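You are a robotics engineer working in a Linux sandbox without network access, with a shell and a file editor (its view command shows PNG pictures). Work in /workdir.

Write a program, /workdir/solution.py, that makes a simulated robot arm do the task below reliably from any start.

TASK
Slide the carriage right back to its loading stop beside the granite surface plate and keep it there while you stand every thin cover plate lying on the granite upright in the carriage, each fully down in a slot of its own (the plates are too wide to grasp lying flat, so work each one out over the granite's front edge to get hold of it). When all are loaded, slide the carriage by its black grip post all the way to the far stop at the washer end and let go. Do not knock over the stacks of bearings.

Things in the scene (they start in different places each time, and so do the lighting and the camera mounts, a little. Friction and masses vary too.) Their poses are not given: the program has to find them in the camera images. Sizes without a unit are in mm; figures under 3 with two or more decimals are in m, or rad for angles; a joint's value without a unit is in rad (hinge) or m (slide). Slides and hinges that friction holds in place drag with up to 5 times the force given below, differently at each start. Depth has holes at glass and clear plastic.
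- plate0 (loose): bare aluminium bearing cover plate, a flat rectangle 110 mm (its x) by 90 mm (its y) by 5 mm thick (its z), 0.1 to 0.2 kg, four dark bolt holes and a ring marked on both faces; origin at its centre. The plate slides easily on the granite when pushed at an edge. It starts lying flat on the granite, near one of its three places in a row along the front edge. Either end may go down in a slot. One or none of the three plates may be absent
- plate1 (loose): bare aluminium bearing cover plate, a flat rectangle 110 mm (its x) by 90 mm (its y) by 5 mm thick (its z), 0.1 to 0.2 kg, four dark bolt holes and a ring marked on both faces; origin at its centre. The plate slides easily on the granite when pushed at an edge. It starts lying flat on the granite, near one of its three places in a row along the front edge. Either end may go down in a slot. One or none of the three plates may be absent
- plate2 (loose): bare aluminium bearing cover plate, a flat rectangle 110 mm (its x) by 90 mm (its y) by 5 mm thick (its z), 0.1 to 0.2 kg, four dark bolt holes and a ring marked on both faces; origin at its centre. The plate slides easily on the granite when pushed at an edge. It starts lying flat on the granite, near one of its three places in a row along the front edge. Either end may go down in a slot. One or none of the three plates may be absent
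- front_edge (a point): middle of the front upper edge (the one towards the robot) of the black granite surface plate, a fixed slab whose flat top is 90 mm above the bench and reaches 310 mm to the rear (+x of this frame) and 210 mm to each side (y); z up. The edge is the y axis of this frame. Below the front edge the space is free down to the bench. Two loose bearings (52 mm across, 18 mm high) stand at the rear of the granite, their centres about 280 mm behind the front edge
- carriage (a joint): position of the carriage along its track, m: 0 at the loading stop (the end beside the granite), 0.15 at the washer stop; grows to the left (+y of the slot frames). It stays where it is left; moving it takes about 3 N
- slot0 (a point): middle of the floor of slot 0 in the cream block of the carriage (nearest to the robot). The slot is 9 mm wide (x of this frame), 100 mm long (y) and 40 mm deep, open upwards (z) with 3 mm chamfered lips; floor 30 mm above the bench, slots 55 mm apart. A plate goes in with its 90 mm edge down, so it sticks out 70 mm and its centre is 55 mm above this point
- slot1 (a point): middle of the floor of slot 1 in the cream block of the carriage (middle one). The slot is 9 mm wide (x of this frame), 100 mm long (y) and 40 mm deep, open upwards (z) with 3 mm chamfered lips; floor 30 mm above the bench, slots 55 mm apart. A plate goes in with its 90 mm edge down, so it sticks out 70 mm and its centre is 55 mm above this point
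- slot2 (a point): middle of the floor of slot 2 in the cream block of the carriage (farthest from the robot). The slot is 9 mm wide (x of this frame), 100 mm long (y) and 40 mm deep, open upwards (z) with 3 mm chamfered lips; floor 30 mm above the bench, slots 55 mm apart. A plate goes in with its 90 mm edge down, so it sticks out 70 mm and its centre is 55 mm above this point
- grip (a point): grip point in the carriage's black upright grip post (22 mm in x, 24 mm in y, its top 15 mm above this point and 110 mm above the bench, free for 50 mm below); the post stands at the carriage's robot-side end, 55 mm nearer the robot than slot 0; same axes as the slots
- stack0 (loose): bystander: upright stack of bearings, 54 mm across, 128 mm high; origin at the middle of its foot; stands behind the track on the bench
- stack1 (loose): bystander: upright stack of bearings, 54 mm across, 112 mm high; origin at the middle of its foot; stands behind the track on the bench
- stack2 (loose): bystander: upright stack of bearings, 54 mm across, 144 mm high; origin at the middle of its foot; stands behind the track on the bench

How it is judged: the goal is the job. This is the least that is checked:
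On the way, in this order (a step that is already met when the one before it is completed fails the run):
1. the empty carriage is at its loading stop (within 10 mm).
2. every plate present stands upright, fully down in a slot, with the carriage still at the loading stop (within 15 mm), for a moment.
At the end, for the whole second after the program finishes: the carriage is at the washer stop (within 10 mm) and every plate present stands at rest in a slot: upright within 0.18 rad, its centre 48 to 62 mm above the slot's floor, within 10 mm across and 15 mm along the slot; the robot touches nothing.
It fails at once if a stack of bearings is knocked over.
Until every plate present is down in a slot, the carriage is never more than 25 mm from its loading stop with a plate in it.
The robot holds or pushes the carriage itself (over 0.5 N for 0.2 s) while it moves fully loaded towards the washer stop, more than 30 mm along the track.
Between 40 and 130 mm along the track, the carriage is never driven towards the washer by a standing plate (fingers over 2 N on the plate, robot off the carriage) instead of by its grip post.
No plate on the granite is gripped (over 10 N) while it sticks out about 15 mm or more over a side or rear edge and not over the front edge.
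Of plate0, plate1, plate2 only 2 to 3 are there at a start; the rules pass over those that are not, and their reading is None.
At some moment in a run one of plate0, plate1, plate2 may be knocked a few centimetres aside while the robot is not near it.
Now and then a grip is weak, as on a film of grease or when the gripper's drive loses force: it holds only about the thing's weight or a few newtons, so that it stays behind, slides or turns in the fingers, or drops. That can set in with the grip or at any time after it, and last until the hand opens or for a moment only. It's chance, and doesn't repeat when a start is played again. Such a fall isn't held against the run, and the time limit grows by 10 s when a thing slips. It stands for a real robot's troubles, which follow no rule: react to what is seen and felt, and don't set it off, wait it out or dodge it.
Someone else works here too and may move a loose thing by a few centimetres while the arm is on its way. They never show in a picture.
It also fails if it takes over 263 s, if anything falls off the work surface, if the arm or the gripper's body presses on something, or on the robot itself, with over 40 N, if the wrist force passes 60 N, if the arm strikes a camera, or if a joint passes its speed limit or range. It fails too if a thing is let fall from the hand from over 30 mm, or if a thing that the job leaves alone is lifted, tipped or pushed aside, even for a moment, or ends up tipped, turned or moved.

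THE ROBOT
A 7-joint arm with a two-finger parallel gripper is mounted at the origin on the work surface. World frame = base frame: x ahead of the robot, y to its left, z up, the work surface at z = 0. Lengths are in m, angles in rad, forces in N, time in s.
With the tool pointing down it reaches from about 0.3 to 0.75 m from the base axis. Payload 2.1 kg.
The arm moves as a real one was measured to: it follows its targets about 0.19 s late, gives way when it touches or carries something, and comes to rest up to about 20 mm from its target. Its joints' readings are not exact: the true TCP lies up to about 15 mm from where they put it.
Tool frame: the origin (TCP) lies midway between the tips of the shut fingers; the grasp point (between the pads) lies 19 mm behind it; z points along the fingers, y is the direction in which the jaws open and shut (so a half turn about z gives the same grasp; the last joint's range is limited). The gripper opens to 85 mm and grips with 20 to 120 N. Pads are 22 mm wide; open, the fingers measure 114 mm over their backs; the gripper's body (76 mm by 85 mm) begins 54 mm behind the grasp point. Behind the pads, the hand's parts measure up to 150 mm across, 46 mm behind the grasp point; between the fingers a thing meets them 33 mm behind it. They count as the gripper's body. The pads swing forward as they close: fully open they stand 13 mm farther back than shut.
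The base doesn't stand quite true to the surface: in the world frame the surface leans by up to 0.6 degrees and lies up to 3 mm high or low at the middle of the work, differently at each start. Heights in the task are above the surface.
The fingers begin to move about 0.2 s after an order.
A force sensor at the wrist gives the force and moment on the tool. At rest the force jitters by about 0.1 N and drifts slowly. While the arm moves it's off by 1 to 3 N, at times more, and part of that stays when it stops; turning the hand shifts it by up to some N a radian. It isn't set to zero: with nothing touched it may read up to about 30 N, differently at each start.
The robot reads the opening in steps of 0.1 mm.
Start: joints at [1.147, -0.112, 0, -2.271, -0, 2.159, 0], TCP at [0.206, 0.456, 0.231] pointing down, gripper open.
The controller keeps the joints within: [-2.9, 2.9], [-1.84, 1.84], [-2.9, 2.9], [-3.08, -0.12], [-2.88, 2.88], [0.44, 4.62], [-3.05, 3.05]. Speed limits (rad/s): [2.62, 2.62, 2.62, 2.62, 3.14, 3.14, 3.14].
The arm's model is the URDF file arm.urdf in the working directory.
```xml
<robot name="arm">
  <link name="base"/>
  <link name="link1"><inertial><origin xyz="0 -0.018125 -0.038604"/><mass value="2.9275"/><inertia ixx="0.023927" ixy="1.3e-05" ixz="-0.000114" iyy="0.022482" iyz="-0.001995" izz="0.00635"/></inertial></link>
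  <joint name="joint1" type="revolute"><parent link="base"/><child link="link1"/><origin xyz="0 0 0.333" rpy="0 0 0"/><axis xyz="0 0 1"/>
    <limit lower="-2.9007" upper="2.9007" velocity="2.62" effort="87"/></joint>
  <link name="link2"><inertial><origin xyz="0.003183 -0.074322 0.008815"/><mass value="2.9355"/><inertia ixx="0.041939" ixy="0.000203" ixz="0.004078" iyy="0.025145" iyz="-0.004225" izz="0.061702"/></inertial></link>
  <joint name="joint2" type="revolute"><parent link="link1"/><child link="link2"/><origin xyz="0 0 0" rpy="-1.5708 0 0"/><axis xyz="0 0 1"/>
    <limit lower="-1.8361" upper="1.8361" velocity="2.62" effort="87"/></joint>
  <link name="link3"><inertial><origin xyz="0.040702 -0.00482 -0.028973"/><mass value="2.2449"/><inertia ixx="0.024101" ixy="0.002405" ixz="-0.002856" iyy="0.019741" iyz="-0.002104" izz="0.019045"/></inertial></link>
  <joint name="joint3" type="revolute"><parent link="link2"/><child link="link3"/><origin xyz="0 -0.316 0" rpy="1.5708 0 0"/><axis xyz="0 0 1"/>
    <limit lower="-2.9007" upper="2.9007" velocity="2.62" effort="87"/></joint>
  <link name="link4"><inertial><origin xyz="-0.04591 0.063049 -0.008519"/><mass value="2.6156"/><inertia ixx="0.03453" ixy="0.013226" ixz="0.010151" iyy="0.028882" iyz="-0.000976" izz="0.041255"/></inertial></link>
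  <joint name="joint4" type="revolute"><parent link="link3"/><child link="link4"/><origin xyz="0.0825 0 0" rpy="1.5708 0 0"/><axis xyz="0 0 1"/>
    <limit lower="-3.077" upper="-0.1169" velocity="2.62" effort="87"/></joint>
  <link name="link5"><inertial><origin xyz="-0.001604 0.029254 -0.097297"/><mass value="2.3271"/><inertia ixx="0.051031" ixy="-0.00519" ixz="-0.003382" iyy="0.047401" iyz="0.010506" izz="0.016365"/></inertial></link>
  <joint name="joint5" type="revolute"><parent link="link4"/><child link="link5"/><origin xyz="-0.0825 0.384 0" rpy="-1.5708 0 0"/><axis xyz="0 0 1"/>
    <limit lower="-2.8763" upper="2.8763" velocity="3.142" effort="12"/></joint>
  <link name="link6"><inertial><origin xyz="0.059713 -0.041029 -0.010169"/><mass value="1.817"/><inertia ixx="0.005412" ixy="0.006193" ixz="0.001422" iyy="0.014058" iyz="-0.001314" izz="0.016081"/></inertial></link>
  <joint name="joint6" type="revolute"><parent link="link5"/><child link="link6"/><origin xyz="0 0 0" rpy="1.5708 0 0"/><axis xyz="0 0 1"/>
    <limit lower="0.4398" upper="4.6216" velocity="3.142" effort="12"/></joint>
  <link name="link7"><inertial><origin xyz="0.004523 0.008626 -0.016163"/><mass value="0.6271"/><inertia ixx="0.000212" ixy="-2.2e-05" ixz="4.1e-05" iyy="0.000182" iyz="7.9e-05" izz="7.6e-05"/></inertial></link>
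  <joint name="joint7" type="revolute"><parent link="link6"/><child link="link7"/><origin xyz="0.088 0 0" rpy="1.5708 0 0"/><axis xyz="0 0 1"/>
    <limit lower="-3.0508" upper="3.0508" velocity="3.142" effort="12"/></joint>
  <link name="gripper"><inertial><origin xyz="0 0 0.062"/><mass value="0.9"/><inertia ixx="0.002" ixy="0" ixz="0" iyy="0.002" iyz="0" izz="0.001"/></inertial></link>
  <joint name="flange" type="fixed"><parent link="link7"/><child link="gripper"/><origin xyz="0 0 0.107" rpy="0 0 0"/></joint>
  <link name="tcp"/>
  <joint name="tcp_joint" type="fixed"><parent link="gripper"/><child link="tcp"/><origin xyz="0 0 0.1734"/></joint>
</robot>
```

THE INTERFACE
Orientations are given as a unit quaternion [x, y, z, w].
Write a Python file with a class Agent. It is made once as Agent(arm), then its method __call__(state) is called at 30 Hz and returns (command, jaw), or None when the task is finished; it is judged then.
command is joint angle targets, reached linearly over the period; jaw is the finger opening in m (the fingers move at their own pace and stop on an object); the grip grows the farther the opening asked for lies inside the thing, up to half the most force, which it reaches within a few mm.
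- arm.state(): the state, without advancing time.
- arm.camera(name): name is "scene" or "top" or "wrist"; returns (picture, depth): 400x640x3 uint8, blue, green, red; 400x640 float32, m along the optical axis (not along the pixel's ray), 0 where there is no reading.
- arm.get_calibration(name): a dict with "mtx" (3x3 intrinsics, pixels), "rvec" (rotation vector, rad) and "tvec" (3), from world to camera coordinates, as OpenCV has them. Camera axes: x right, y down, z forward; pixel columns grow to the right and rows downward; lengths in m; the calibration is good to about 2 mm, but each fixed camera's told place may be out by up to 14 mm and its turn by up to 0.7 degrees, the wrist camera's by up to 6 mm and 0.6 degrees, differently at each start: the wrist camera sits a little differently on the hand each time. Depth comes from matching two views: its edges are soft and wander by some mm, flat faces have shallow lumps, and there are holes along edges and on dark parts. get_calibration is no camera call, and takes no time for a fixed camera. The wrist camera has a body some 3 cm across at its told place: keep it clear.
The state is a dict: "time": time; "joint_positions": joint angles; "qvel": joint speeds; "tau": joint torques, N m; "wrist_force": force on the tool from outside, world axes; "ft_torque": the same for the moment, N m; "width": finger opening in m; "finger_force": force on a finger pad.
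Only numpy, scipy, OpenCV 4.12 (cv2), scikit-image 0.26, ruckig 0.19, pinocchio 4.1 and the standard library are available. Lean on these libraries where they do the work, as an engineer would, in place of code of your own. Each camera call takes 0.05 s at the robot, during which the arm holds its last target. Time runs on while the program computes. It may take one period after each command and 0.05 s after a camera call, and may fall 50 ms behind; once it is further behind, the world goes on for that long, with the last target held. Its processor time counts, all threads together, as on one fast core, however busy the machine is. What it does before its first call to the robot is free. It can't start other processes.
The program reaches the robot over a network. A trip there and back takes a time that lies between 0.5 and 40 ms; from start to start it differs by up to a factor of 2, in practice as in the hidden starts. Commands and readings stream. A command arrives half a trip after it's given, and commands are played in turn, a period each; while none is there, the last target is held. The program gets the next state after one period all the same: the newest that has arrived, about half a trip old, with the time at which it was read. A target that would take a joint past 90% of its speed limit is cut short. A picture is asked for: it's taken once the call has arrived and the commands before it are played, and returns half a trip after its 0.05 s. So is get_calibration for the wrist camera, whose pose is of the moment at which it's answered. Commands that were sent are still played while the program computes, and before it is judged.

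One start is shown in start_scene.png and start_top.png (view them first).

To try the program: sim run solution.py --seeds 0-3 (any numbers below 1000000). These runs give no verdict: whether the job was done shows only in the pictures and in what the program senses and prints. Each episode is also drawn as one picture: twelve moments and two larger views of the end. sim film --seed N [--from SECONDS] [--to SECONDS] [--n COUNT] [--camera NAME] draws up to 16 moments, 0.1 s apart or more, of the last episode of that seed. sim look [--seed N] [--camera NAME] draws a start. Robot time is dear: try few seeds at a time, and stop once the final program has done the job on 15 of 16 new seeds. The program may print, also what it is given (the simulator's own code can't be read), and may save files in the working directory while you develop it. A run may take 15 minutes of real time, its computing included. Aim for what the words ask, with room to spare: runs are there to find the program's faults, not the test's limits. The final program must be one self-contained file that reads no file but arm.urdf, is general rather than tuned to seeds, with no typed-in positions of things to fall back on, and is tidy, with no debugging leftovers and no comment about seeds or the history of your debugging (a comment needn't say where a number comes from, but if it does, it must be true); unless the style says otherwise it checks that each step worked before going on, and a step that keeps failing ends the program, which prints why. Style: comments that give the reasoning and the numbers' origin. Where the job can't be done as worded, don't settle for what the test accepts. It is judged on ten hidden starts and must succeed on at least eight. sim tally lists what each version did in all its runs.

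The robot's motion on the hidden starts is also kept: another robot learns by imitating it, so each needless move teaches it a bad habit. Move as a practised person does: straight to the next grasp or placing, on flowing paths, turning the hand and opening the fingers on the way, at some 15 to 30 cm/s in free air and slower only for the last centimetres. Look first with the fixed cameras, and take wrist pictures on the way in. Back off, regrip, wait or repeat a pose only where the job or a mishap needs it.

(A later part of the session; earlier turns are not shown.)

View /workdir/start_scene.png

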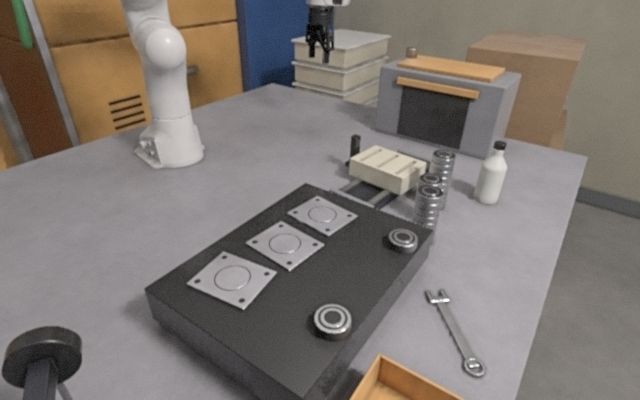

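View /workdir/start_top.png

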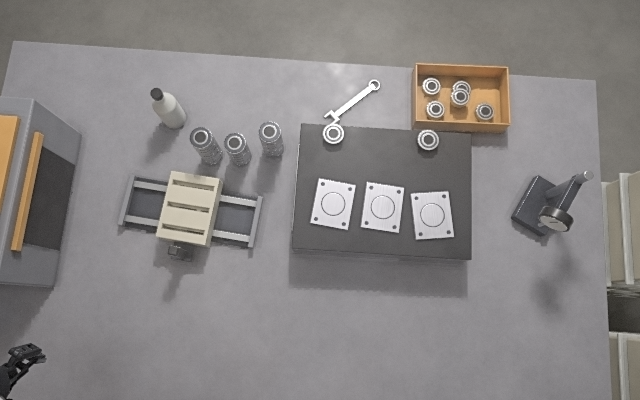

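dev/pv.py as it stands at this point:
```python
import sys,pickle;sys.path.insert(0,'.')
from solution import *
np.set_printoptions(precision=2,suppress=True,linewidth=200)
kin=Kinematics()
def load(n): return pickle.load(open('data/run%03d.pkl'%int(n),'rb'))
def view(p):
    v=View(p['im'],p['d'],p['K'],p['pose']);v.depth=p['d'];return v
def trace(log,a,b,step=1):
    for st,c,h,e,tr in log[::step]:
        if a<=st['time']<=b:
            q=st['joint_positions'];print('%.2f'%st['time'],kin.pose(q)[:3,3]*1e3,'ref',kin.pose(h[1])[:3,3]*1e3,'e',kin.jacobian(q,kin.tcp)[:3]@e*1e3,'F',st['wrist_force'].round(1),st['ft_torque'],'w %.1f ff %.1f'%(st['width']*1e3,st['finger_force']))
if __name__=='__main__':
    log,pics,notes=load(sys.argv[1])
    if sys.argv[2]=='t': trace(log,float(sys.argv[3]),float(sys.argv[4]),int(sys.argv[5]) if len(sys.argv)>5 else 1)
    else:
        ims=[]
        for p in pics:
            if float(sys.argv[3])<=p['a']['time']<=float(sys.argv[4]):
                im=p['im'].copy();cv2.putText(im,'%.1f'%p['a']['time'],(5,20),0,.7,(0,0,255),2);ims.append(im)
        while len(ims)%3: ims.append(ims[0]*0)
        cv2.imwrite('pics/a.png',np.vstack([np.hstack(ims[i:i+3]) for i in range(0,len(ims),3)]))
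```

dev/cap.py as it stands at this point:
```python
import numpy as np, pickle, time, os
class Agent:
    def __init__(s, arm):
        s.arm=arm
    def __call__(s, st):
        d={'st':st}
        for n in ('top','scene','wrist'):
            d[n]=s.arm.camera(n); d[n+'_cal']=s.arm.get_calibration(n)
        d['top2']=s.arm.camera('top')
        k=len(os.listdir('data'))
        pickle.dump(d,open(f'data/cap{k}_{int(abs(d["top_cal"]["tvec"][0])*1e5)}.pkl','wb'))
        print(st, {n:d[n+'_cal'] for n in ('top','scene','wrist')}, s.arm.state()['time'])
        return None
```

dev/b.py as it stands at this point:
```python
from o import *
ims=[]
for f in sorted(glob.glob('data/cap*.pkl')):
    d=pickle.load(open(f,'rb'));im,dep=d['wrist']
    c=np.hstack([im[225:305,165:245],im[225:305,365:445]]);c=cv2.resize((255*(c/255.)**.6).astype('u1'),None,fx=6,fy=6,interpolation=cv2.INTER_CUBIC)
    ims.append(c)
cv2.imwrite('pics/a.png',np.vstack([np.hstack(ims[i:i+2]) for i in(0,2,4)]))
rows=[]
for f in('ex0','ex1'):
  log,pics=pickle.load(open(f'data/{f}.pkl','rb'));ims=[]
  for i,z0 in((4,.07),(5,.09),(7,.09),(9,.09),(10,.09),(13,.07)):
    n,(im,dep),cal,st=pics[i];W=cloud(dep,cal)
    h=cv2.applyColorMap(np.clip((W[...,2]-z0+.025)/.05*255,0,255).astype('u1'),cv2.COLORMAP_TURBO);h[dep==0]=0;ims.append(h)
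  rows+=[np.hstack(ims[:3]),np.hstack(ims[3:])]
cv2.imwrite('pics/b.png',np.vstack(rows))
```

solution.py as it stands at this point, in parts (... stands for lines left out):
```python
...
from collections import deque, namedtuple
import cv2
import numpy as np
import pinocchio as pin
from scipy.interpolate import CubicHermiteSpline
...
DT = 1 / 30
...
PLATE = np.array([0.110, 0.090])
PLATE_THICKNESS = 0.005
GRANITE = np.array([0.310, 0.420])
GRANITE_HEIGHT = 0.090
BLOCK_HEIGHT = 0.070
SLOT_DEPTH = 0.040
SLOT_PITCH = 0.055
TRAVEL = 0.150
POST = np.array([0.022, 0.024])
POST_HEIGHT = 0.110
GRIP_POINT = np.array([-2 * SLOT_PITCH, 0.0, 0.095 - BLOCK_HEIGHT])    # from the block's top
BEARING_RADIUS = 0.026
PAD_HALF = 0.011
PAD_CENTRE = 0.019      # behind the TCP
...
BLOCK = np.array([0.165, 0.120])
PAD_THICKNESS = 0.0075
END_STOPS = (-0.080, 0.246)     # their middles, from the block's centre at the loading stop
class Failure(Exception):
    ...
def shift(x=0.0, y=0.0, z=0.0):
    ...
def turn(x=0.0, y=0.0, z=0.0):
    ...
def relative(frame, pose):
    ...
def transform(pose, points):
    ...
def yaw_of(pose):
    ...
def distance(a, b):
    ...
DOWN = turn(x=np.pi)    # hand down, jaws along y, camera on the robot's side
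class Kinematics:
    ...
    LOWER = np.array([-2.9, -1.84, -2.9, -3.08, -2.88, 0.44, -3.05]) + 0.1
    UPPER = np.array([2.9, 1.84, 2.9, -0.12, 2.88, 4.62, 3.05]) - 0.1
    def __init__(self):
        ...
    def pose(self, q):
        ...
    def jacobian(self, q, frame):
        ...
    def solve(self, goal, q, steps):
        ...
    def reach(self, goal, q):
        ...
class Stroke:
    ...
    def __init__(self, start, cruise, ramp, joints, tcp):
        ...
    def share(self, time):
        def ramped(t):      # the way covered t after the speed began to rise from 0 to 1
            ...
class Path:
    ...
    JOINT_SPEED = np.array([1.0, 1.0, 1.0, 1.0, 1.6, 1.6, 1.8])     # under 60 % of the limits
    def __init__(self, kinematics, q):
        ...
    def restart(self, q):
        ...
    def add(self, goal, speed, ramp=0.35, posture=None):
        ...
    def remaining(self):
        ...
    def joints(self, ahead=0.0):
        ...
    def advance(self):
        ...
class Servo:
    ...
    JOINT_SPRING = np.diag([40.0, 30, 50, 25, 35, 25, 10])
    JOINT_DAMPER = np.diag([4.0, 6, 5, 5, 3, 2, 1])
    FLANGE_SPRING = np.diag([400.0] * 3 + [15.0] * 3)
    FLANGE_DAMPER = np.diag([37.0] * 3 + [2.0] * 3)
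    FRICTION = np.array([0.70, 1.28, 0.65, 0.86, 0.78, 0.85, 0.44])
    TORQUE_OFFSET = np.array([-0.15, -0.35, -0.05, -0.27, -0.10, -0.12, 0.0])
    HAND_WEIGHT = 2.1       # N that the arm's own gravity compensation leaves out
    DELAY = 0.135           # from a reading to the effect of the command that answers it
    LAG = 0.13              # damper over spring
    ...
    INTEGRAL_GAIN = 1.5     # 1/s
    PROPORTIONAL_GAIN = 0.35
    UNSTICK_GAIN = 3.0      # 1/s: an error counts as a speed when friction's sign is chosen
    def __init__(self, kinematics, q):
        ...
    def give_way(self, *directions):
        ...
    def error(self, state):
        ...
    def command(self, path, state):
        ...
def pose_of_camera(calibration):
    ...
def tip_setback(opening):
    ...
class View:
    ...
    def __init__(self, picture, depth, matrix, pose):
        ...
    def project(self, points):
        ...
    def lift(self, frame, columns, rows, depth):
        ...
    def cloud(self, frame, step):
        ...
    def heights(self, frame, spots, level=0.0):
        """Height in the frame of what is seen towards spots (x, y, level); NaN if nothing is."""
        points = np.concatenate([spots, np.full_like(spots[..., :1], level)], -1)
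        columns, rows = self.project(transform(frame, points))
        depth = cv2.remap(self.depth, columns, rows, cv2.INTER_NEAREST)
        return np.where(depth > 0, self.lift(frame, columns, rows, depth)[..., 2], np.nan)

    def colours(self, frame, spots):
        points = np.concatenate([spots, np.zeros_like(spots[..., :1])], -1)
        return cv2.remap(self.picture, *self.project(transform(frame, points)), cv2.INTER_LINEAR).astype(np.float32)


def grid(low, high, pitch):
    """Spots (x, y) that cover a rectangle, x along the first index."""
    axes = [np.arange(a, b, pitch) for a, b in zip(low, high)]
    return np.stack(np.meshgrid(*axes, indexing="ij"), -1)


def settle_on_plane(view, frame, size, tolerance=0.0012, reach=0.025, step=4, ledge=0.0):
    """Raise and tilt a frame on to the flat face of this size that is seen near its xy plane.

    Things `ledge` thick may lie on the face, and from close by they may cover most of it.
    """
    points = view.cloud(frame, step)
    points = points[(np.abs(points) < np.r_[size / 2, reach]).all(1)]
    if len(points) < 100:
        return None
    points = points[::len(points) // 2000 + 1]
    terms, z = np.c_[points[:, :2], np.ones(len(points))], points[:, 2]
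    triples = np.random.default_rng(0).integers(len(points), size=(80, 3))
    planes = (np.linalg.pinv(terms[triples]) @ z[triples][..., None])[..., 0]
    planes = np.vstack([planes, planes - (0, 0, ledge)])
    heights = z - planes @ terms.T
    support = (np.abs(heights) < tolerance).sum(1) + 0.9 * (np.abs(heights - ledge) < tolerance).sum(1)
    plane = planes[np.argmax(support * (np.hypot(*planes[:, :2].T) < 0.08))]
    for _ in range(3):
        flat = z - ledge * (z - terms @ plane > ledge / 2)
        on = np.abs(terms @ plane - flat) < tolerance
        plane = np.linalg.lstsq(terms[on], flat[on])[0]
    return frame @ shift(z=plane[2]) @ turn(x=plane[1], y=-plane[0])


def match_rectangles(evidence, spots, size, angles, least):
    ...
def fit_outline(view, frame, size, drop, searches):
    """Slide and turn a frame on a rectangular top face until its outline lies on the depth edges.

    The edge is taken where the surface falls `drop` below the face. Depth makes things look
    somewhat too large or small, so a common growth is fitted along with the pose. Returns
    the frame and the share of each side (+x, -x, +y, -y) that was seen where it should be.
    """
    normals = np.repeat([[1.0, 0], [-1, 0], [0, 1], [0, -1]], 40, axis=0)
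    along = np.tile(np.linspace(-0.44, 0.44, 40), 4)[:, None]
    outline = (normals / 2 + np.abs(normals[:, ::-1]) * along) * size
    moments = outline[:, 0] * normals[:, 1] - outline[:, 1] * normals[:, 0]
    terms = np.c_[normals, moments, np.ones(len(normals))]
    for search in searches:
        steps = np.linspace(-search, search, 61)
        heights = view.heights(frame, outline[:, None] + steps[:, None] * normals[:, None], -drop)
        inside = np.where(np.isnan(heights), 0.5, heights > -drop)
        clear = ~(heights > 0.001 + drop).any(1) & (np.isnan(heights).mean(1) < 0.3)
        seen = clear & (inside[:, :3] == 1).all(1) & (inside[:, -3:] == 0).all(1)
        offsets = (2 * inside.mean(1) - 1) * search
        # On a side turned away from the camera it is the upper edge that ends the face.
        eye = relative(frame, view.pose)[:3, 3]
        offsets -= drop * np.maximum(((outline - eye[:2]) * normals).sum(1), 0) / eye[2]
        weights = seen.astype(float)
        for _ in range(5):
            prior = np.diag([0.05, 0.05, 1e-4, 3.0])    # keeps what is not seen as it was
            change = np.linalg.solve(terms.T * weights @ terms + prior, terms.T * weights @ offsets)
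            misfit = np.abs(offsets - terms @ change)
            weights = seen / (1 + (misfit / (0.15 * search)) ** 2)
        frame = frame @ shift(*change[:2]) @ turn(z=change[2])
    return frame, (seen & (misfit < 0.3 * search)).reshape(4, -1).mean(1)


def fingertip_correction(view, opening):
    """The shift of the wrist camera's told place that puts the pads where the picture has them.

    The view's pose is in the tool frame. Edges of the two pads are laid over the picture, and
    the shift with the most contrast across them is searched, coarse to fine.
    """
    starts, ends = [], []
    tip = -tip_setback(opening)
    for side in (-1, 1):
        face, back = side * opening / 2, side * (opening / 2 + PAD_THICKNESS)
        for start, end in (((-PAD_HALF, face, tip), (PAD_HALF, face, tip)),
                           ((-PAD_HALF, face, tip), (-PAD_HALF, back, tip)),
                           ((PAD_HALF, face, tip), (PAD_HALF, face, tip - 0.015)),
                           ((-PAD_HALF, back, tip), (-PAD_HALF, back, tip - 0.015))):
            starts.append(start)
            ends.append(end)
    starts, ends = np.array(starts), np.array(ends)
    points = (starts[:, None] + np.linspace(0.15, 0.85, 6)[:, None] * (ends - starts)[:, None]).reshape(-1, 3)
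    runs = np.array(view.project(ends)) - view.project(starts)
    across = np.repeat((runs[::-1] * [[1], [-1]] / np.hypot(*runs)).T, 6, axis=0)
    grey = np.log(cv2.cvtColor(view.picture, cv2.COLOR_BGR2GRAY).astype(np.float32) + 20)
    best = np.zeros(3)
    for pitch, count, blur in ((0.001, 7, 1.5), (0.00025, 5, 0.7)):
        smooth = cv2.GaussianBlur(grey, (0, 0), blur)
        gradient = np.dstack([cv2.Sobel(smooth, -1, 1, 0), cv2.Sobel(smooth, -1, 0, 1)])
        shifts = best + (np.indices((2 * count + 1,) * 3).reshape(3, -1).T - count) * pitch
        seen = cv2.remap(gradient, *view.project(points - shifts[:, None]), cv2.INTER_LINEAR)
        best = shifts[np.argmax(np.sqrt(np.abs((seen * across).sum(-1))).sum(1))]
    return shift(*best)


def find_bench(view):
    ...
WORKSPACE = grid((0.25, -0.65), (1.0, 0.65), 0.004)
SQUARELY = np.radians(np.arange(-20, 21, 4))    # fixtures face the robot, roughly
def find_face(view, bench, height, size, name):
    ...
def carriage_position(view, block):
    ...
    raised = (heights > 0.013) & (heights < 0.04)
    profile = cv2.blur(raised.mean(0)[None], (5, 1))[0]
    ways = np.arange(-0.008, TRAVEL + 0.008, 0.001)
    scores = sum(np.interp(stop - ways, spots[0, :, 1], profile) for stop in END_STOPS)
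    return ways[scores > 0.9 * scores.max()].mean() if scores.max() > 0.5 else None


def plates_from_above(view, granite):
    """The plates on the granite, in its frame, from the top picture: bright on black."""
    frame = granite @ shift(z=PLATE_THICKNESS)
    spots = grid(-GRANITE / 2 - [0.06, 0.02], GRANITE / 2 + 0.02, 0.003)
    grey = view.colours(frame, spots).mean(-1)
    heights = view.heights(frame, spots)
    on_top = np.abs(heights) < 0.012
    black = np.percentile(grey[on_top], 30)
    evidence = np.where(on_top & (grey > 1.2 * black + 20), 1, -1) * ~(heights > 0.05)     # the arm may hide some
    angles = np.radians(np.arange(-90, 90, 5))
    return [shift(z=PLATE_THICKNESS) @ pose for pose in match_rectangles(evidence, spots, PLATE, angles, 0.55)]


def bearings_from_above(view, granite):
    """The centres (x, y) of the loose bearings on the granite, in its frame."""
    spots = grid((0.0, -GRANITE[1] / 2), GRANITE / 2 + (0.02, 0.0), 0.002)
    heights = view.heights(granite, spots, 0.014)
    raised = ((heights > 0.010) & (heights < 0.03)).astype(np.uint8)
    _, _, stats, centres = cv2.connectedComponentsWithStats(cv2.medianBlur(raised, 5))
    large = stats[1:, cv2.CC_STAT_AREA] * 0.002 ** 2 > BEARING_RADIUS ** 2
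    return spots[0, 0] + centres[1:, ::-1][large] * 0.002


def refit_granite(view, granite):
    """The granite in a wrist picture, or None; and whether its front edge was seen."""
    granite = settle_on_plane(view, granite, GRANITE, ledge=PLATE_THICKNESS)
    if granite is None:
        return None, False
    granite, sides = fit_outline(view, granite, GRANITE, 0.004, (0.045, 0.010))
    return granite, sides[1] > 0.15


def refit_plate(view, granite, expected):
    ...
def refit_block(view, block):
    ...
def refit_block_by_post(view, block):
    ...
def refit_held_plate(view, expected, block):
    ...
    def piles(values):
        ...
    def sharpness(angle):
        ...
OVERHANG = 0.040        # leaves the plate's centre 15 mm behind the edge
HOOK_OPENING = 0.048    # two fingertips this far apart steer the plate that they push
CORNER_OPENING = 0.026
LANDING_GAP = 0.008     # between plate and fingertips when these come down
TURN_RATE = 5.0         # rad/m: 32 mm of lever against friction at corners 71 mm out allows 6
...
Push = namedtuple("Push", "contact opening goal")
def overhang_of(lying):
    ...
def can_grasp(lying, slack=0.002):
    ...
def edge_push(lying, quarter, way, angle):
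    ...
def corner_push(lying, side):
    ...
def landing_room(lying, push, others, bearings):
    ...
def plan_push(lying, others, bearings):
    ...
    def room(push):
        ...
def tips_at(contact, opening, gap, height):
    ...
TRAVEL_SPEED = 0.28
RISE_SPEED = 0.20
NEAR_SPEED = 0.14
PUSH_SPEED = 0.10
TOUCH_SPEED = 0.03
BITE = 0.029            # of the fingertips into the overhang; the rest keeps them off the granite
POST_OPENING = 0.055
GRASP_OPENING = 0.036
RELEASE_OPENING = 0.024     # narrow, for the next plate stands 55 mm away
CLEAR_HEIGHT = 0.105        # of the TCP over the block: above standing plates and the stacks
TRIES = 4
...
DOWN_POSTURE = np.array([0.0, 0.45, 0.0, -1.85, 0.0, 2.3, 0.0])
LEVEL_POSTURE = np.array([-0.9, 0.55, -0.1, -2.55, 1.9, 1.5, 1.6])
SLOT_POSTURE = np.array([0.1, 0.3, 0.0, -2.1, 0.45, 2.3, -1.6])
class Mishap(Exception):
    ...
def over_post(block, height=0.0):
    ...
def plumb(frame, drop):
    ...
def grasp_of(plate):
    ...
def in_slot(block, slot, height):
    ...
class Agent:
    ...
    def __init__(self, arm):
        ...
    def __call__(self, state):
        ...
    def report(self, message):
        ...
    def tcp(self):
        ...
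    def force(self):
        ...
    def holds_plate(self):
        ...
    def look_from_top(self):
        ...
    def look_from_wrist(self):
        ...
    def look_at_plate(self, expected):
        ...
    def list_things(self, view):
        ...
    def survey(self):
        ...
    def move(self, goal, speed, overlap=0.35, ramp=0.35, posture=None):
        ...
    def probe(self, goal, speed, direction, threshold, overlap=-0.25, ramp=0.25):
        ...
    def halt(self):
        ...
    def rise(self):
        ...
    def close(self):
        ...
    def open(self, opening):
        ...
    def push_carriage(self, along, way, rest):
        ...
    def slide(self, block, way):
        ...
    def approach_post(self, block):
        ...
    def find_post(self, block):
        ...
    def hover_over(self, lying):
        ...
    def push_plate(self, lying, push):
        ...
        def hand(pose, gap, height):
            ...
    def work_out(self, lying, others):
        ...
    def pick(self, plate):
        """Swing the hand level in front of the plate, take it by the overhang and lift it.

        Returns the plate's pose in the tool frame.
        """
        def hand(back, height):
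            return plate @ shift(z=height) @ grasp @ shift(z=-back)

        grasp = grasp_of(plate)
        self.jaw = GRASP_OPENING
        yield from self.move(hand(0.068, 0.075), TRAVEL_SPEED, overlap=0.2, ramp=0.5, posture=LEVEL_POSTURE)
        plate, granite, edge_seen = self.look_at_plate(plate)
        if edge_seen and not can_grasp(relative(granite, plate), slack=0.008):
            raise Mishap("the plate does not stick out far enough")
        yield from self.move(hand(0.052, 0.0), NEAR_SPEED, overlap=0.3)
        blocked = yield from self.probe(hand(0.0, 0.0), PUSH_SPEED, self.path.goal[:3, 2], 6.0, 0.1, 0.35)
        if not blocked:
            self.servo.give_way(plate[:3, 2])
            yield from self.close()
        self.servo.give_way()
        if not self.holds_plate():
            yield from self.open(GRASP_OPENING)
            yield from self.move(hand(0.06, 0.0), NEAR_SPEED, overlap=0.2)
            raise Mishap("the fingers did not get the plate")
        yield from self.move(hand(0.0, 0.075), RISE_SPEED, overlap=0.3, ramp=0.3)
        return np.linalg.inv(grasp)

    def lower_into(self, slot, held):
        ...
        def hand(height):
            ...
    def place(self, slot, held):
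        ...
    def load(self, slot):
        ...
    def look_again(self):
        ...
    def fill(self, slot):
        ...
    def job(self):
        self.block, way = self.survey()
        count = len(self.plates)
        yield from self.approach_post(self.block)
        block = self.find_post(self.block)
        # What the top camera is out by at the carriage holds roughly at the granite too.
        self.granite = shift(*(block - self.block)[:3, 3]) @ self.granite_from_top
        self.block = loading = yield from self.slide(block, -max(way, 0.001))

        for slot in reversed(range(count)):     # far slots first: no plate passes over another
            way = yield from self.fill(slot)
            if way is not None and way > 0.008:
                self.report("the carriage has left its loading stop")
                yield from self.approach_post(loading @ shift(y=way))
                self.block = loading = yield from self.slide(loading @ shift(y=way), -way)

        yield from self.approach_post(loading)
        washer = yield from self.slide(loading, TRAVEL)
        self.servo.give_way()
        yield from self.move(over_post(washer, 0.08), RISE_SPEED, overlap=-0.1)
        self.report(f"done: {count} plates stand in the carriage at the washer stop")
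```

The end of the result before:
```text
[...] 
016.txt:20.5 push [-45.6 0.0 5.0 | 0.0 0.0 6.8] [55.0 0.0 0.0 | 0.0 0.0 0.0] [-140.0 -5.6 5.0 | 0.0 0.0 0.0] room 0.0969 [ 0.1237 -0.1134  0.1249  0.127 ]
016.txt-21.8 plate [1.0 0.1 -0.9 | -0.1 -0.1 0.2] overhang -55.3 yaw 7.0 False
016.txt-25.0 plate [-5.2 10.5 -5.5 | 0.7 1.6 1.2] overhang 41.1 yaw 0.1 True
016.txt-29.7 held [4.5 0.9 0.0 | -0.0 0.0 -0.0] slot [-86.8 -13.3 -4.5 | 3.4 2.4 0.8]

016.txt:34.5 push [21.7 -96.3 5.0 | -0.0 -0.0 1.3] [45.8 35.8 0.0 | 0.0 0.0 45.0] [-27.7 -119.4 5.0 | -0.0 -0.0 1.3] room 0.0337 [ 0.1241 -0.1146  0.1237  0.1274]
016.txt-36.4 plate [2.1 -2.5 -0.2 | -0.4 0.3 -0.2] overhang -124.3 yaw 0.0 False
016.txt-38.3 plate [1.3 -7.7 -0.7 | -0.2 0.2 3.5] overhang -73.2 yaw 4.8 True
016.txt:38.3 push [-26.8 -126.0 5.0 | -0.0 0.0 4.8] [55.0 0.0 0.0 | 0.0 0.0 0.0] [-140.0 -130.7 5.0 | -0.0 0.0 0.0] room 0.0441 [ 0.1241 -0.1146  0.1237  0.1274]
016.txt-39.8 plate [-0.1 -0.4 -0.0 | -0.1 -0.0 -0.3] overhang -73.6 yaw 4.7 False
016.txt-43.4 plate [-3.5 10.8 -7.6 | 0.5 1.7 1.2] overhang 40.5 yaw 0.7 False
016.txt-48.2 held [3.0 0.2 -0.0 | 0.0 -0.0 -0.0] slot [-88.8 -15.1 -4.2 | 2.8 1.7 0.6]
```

```bash
cd /workdir; cat > dev/h8.py <<'E'
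from pv import *
def draw(im,v,T,size,col=(0,0,255),k=1):
    c=np.array([[1,1],[1,-1],[-1,-1],[-1,1]])*size/2;u,w=v.project(transform(T,np.c_[c,np.zeros(4)]))
    cv2.polylines(im,[np.round((np.c_[u,w]*k+(k-1)/2)*16).astype(np.int32)],True,col,1,cv2.LINE_AA,4)
log,pics,notes=load(13);v=view(pics[0]);b=find_bench(v);g=find_face(v,b,GRANITE_HEIGHT,GRANITE,'');bl=find_face(v,b,BLOCK_HEIGHT,BLOCK,'');ps=plates_from_above(v,g);print(carriage_position(v,bl),len(ps))
im=cv2.resize(v.picture,None,fx=2,fy=2);draw(im,v,g,GRANITE,k=2);draw(im,v,bl,BLOCK,k=2);[draw(im,v,g@p,PLATE,k=2) for p in ps];cv2.imwrite('pics/a.png',im)
print(v.colours(g,grid((-.05,-.2),(-.04,.2),.01)).mean(-1).round())
E
python dev/h8.py
```

View /workdir/pics/a.png

```text
0.08899999999999998 4
[[105. 107. 102.  83. 235. 159. 235. 231. 230. 229. 234. 224. 235.  87. 102.  86. 232. 207. 227. 224. 219. 219. 219. 207. 216.  82.  91.  72. 204. 126. 204. 195. 197. 188. 189. 194. 195.  74.  82.
   80.]
 [108. 110. 108. 101. 236. 204. 238. 236. 237. 236. 241. 234. 242. 100. 104.  83. 234. 195. 229. 226. 216. 219. 221. 209. 221.  86.  94.  72. 207. 196. 209. 201. 204. 190. 172. 190. 191.  73.  85.
   85.]]
```

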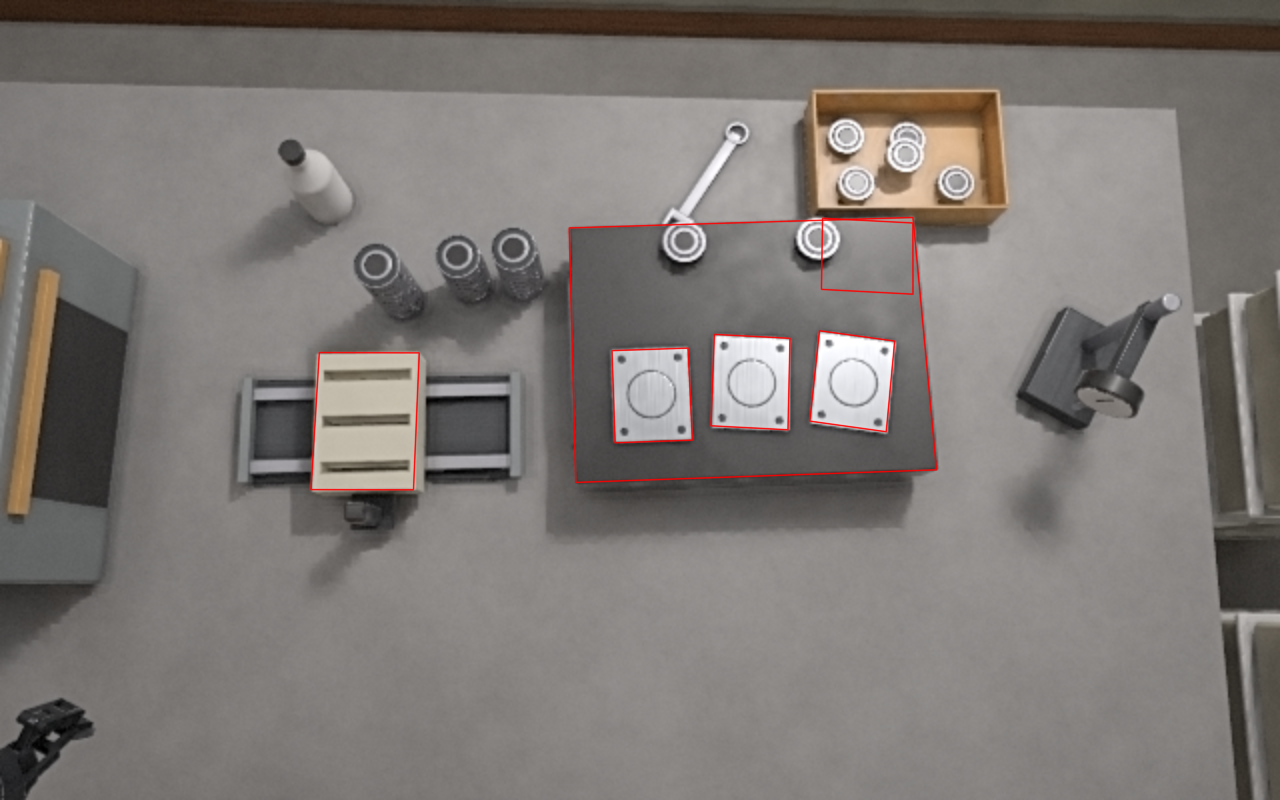

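```bash
cd /workdir; python - <<'E'
s=open('solution.py').read()
i=s.index("def plates_from_above");j=s.index("def bearings_from_above")
s=s[:i]+'''def plates_from_above(view, granite):
    """The plates on the granite, in its frame, from the top picture.

    From so far away depth hardly shows their 5 mm, but they are brighter than the stone. So is
    glare, which however is wider than a plate and has no sharp outline.
    """
    frame = granite @ shift(z=PLATE_THICKNESS)
    spots = grid(-GRANITE / 2 - (0.06, 0.03), GRANITE / 2 + 0.03, 0.003)
    grey, heights = view.greys(frame, spots), view.heights(frame, spots)
    on_top = np.abs(heights) < 0.012
    smooth = np.where(on_top, cv2.blur(grey, (3, 3)), np.median(grey[on_top]))
    stone = cv2.morphologyEx(smooth, cv2.MORPH_OPEN, np.ones((45, 45)))     # 135 mm
    evidence = np.where(on_top & (grey > 1.2 * stone + 15), 1, -1) * ~(heights > 0.05)  # the arm may hide some

    def outlined(pose):
        outline, normals = outline_of(PLATE)
        inner, outer = (outline + side * 0.005 * normals for side in (-1, 1))
        across = np.stack([inner, outer])
        on_stone = np.abs(view.heights(frame @ pose, across)[1]) < 0.012
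        greys = view.greys(frame @ pose, across)
        return np.mean(on_stone & (greys[0] > 1.12 * greys[1] + 5)) > 0.4

    found = match_rectangles(evidence, spots, PLATE, np.radians(np.arange(-90, 90, 5)), 0.5)
    return [shift(z=PLATE_THICKNESS) @ pose for pose in found if outlined(pose)]


'''+s[j:]
def rep(a,b):
    global s
    assert s.count(a)==1,(s.count(a),a);s=s.replace(a,b)
rep('''    def colours(self, frame, spots):
        points = np.concatenate([spots, np.zeros_like(spots[..., :1])], -1)
        return cv2.remap(self.picture, *self.project(transform(frame, points)), cv2.INTER_LINEAR).astype(np.float32)
''','''    def greys(self, frame, spots):
        """Brightness of the picture at spots (x, y, 0) of a frame."""
        points = np.concatenate([spots, np.zeros_like(spots[..., :1])], -1)
        return cv2.remap(self.picture, *self.project(transform(frame, points)), cv2.INTER_LINEAR).mean(-1)
''')
rep('''    normals = np.repeat([[1.0, 0], [-1, 0], [0, 1], [0, -1]], 40, axis=0)
    along = np.tile(np.linspace(-0.44, 0.44, 40), 4)[:, None]
    outline = (normals / 2 + np.abs(normals[:, ::-1]) * along) * size
''','''    outline, normals = outline_of(size)
''')
rep('''def settle_on_plane(''','''def outline_of(size):
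    """Spots along a rectangle's sides (+x, -x, +y, -y), short of the corners, and their normals."""
    normals = np.repeat([[1.0, 0], [-1, 0], [0, 1], [0, -1]], 40, axis=0)
    along = np.tile(np.linspace(-0.44, 0.44, 40), 4)[:, None]
    return (normals / 2 + np.abs(normals[:, ::-1]) * along) * size, normals


def settle_on_plane(''')
rep("slack=0.008","slack=0.012")
open('solution.py','w').write(s)
s=open('dev/cap.py').read().replace("('top','scene','wrist'):","('top','wrist'):").replace("        d['top2']=s.arm.camera('top')\n","")
s='\n'.join(l for l in s.split('\n') if 'print(' not in l);open('dev/cap.py','w').write(s)
E
sim run dev/cap.py --seeds 100-129 | tail -1
cat > dev/h9.py <<'E'
from pv import *
import glob,time
def draw(im,v,T,size,col=(0,0,255),k=1):
    c=np.array([[1,1],[1,-1],[-1,-1],[-1,1]])*size/2;u,w=v.project(transform(T,np.c_[c,np.zeros(4)]))
    cv2.polylines(im,[np.round((np.c_[u,w]*k+(k-1)/2)*16).astype(np.int32)],True,col,1,cv2.LINE_AA,4)
vs=[];cs=[]
for f in sorted(glob.glob('data/cap*.pkl')):
    d=pickle.load(open(f,'rb'));vs.append(View(*d['top'],d['top_cal']['mtx'],pose_of_camera(d['top_cal'])))
    mount=relative(kin.pose(d['st']['joint_positions']),pose_of_camera(d['wrist_cal']))
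    cs.append(fingertip_correction(View(*d['wrist'],d['wrist_cal']['mtx'],mount),d['st']['width'])[:3,3]*1e3)
cs=np.array(cs);print(cs.mean(0),cs.std(0),cs.min(0),cs.max(0),np.sort(np.linalg.norm(cs-cs.mean(0),axis=1)))
vs+=[view(load(n)[1][0]) for n in(13,7,8,9,10,14)];ims=[]
for v in vs:
    b=find_bench(v);g=find_face(v,b,GRANITE_HEIGHT,GRANITE,'');bl=find_face(v,b,BLOCK_HEIGHT,BLOCK,'');t=time.time();ps=plates_from_above(v,g)
    print(len(ps),len(bearings_from_above(v,g)),'%.3f'%carriage_position(v,bl),(g[:2,3]*1e3).round(),round(np.degrees(yaw_of(g))),(bl[:2,3]*1e3).round(),round(np.degrees(yaw_of(bl))),[round(np.degrees(yaw_of(p))) for p in ps],round(time.time()-t,2))
    im=v.picture.copy();draw(im,v,g,GRANITE);draw(im,v,bl,BLOCK);[draw(im,v,g@p,PLATE) for p in ps];ims.append(cv2.resize(im[90:300,100:510],None,fx=.8,fy=.8,interpolation=cv2.INTER_AREA))
cv2.imwrite('pics/a.png',np.vstack([np.hstack(ims[i:i+6]) for i in range(0,42,6)]))
for n in range(3,17):
    P=[view(p) for p in load(n)[1] if p['k']=='top'];g=find_face(P[0],find_bench(P[0]),GRANITE_HEIGHT,GRANITE,'');print([len(plates_from_above(v,g)) for v in P],end='')
E
python dev/h9.py
```

View /workdir/pics/a.png

```text
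30 run
[-0.49  0.06  1.63] [2.83 2.17 2.42] [-5.75 -4.25 -4.  ] [5.25 5.25 5.  ] [1.84 2.15 2.55 2.63 2.74 2.75 2.79 2.87 2.95 3.   3.09 3.22 3.46 3.47 3.51 3.69 3.71 3.74 3.81 4.04 4.17 4.39 4.49 4.86 5.01 5.03 5.1  5.39 5.4  5.5  5.54 5.88 5.98 6.19 6.31 6.76]
2 2 0.084 [ 664. -238.] -5 [581. 249.] 2 [-10, -5] 0.06
3 2 0.059 [ 661. -235.] -4 [585. 218.] -5 [5, -10, -5] 0.07
3 2 0.053 [ 648. -233.] 1 [556. 189.] -3 [10, -5, 0] 0.06
2 2 0.091 [ 645. -171.] 4 [550. 253.] -4 [-5, 0] 0.06
2 2 0.088 [ 662. -221.] 1 [561. 251.] -1 [-5, 0] 0.06
2 2 0.081 [ 653. -196.] 4 [571. 237.] 3 [5, -10] 0.06
2 2 0.081 [ 658. -244.] -4 [566. 215.] 6 [-5, 0] 0.06
2 2 0.100 [ 660. -210.] -2 [579. 256.] 1 [5, 15] 0.07
2 2 0.082 [ 650. -214.] -4 [547. 245.] -1 [5, 0] 0.07
2 2 0.064 [ 671. -183.] 0 [579. 216.] 1 [5, 5] 0.06
3 2 0.087 [ 658. -226.] 2 [556. 205.] 6 [10, -5, 10] 0.06
2 2 0.093 [ 663. -243.] -1 [586. 218.] -3 [5, -10] 0.06
2 2 0.104 [ 661. -224.] -2 [549. 225.] 5 [10, -5] 0.06
3 2 0.069 [ 650. -226.] -1 [563. 183.] 0 [5, 5, 0] 0.06
2 2 0.060 [ 657. -214.] -3 [559. 202.] -5 [10, -10] 0.06
2 2 0.058 [ 638. -218.] 0 [528. 218.] 4 [-5, -5] 0.06
2 2 0.061 [ 648. -241.] 1 [570. 177.] 3 [5, 10] 0.06
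2 2 0.079 [ 646. -201.] -4 [556. 239.] -3 [0, 5] 0.06
3 2 0.065 [ 656. -220.] 1 [581. 236.] -4 [5, 10, 5] 0.06
2 2 0.072 [ 643. -238.] 2 [555. 210.] 0 [10, -10] 0.06
2 2 0.087 [ 653. -202.] 3 [548. 219.] -1 [-5, 5] 0.06
3 2 0.090 [ 639. -179.] 4 [558. 254.] 1 [-5, -10, -5] 0.06
2 2 0.067 [ 655. -224.] -2 [564. 214.] -3 [-5, -10] 0.06
3 2 0.085 [ 658. -208.] -3 [557. 215.] 5 [5, 5, 5] 0.06
3 2 0.051 [ 661. -204.] -4 [577. 191.] -6 [10, -5, 10] 0.06
3 2 0.105 [ 653. -226.] -5 [572. 248.] -3 [5, -5, 0] 0.06
2 2 0.089 [ 663. -241.] 2 [573. 226.] -1 [-5, 10] 0.06
3 2 0.052 [ 643. -234.] 0 [559. 198.] -3 [5, -10, 5] 0.06
3 2 0.052 [ 646. -241.] -3 [566. 193.] -4 [-10, 5, 0] 0.06
2 2 0.077 [ 668. -228.] -3 [563. 248.] -2 [-5, 0] 0.06
2 2 0.052 [ 652. -228.] -3 [537. 208.] 3 [5, 5] 0.06
2 2 0.079 [ 683. -206.] 2 [593. 239.] 0 [-10, -5] 0.06
2 2 0.056 [ 650. -213.] 0 [569. 190.] 3 [-5, 10] 0.06
3 2 0.062 [ 647. -211.] 3 [559. 220.] 4 [10, -5, -5] 0.06
2 2 0.106 [ 660. -220.] 0 [543. 257.] 4 [-5, -10] 0.06
3 2 0.091 [ 646. -214.] 4 [564. 253.] -1 [5, 5, 10] 0.06
3 2 0.089 [ 661. -200.] 4 [562. 253.] 2 [-5, -10, 0] 0.06
3 2 0.069 [ 662. -236.] -3 [563. 203.] 2 [10, -5, 10] 0.06
3 2 0.063 [ 651. -201.] 2 [581. 202.] -2 [-5, 5, -5] 0.06
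3 2 0.081 [ 656. -212.] -2 [550. 241.] 4 [-5, 10, 5] 0.06
3 2 0.059 [ 676. -212.] 2 [583. 229.] 4 [5, 5, -10] 0.06
2 2 0.088 [ 673. -202.] -2 [570. 263.] -6 [5, -5] 0.06
[2, 1, 0][3, 2, 1, 0][3, 2, 1, 0][3, 2, 1, 0][3, 2, 1, 0][3, 2, 1, 0][3, 2, 1, 0][3, 2, 1, 0][2, 1, 1, 1, 1][3, 2, 1, 1, 1, 1][3, 3, 3, 3][2, 1, 0][2, 1, 0][3, 2, 1, 0]
```

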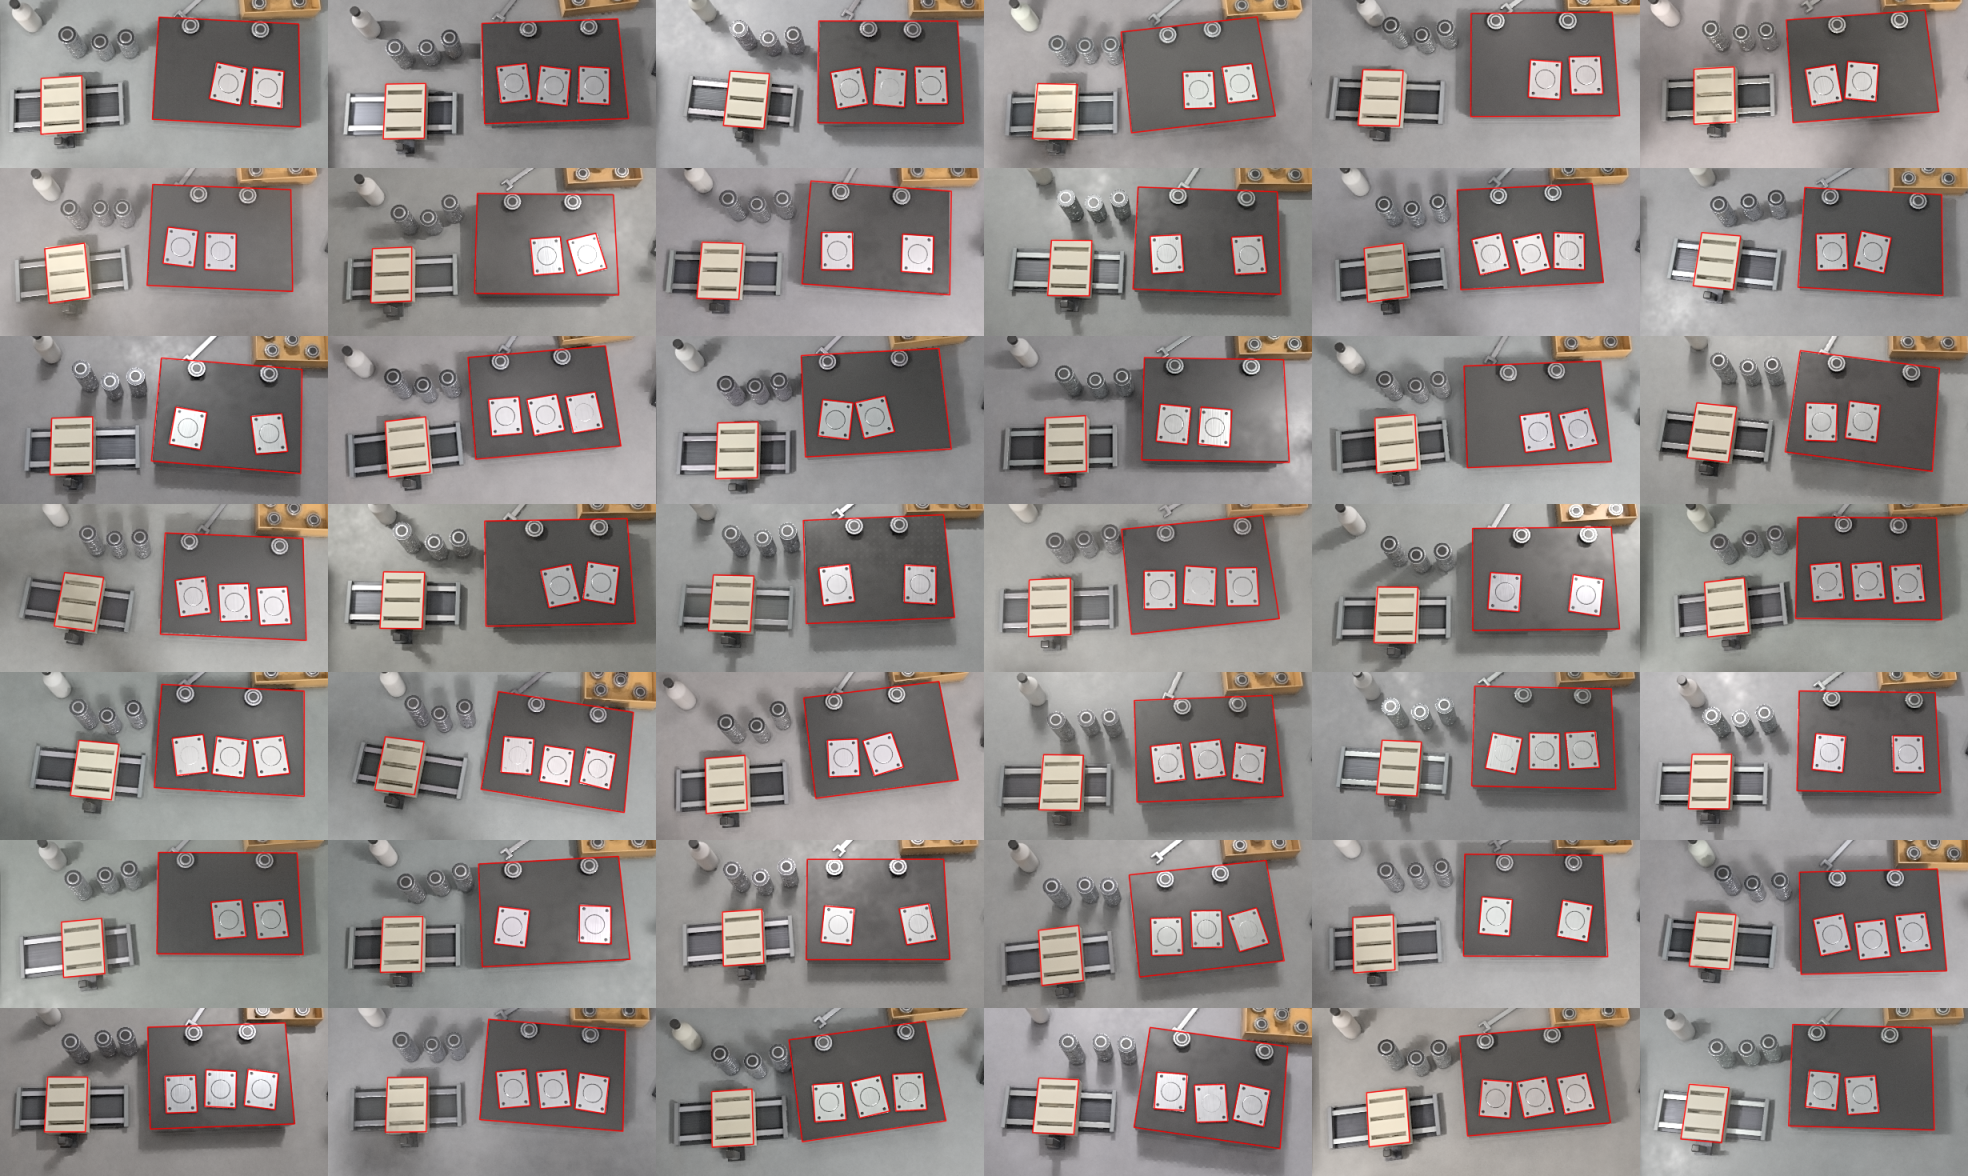

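```bash
cd /workdir; python - <<'E'
s=open('solution.py').read()
def rep(a,b):
    global s
    assert s.count(a)==1,(s.count(a),a);s=s.replace(a,b)
rep("    return shift(*best)\n","    return shift(*best - (0, 0, 0.0016))    # the mean over many mounts: the pad model's own bias\n")
rep('''        for slot in reversed(range(count)):     # far slots first: no plate passes over another
            way = yield from self.fill(slot)
''','''        # Far slots first, so no plate passes over another; with two plates the hand keeps off the stacks.
        slots, loaded = ([2, 1, 0] if count == 3 else [1, 0, 2]), 0
        while loaded < count or (self.plates and loaded < len(slots)):
            way = yield from self.fill(slots[loaded])
            loaded += 1
''')
rep("done: {count} plates","done: {loaded} plates")
open('solution.py','w').write(s)
E
sim run dev/w.py --seeds 14-25 | grep -v "drawn\|printed"
```

```text
seed 14: ran (54.38 s, 0.42 s of it while the program computed)
  peaks (forces smoothed over 0.04 s; joint_speed as a share of its limit): {'wrist_N': 15.89, 'joint_speed': 0.68}
    53.0 s: done: 3 plates stand in the carriage at the washer stop
    run 18 []
seed 15: ran (40.09 s, 0.38 s of it while the program computed)
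  peaks (forces smoothed over 0.04 s; joint_speed as a share of its limit): {'wrist_N': 20.36, 'joint_speed': 0.67}
    38.8 s: done: 2 plates stand in the carriage at the washer stop
    run 17 []
seed 16: ran (53.93 s, 0.32 s of it while the program computed)
  peaks (forces smoothed over 0.04 s; joint_speed as a share of its limit): {'wrist_N': 15.6, 'joint_speed': 0.68}
    52.6 s: done: 3 plates stand in the carriage at the washer stop
    run 19 []
seed 17: ran (54.28 s, 0.38 s of it while the program computed)
  peaks (forces smoothed over 0.04 s; joint_speed as a share of its limit): {'wrist_N': 23.78, 'joint_speed': 0.67}
    53.0 s: done: 3 plates stand in the carriage at the washer stop
    run 20 []
seed 18: ran (54.33 s, 0.38 s of it while the program computed)
  peaks (forces smoothed over 0.04 s; joint_speed as a share of its limit): {'wrist_N': 21.12, 'joint_speed': 0.68}; upsets: ['plate1 knocked at 20.2 s']
    53.0 s: done: 3 plates stand in the carriage at the washer stop
    run 22 []
seed 19: ran (39.83 s, 0.36 s of it while the program computed)
  peaks (forces smoothed over 0.04 s; joint_speed as a share of its limit): {'wrist_N': 16.42, 'joint_speed': 0.67}; upsets: ['plate1 knocked at 11.9 s']
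    38.5 s: done: 2 plates stand in the carriage at the washer stop
    run 21 []
seed 20: ran (54.73 s, 0.43 s of it while the program computed)
  peaks (forces smoothed over 0.04 s; joint_speed as a share of its limit): {'wrist_N': 15.32, 'joint_speed': 0.68}
    53.4 s: done: 3 plates stand in the carriage at the washer stop
    run 23 []
seed 21: ran (54.27 s, 0.32 s of it while the program computed)
  peaks (forces smoothed over 0.04 s; joint_speed as a share of its limit): {'wrist_N': 21.01, 'joint_speed': 0.67}; upsets: ['plate0 knocked at 39.1 s']
    52.9 s: done: 3 plates stand in the carriage at the washer stop
    run 24 []
seed 22: ran (39.68 s, 0.28 s of it while the program computed)
  peaks (forces smoothed over 0.04 s; joint_speed as a share of its limit): {'wrist_N': 22.41, 'joint_speed': 0.67}
    38.4 s: done: 2 plates stand in the carriage at the washer stop
    run 25 []
seed 23: ran (40.87 s, 0.28 s of it while the program computed)
  peaks (forces smoothed over 0.04 s; joint_speed as a share of its limit): {'wrist_N': 23.6, 'joint_speed': 0.68}
    39.5 s: done: 2 plates stand in the carriage at the washer stop
    run 26 []
seed 24: ran (56.4 s, 0.33 s of it while the program computed)
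  peaks (forces smoothed over 0.04 s; joint_speed as a share of its limit): {'wrist_N': 19.91, 'joint_speed': 0.68}; upsets: ['plate1 knocked at 29.9 s']
    17.4 s: the plate is not fully down; lifting it to aim again
    55.1 s: done: 3 plates stand in the carriage at the washer stop
    run 28 ['16.6 !! weak 28.0749 0.0046']
seed 25: ran (53.58 s, 0.34 s of it while the program computed)
  peaks (forces smoothed over 0.04 s; joint_speed as a share of its limit): {'wrist_N': 22.85, 'joint_speed': 0.67}
    52.3 s: done: 3 plates stand in the carriage at the washer stop
    run 27 []
12 run
```

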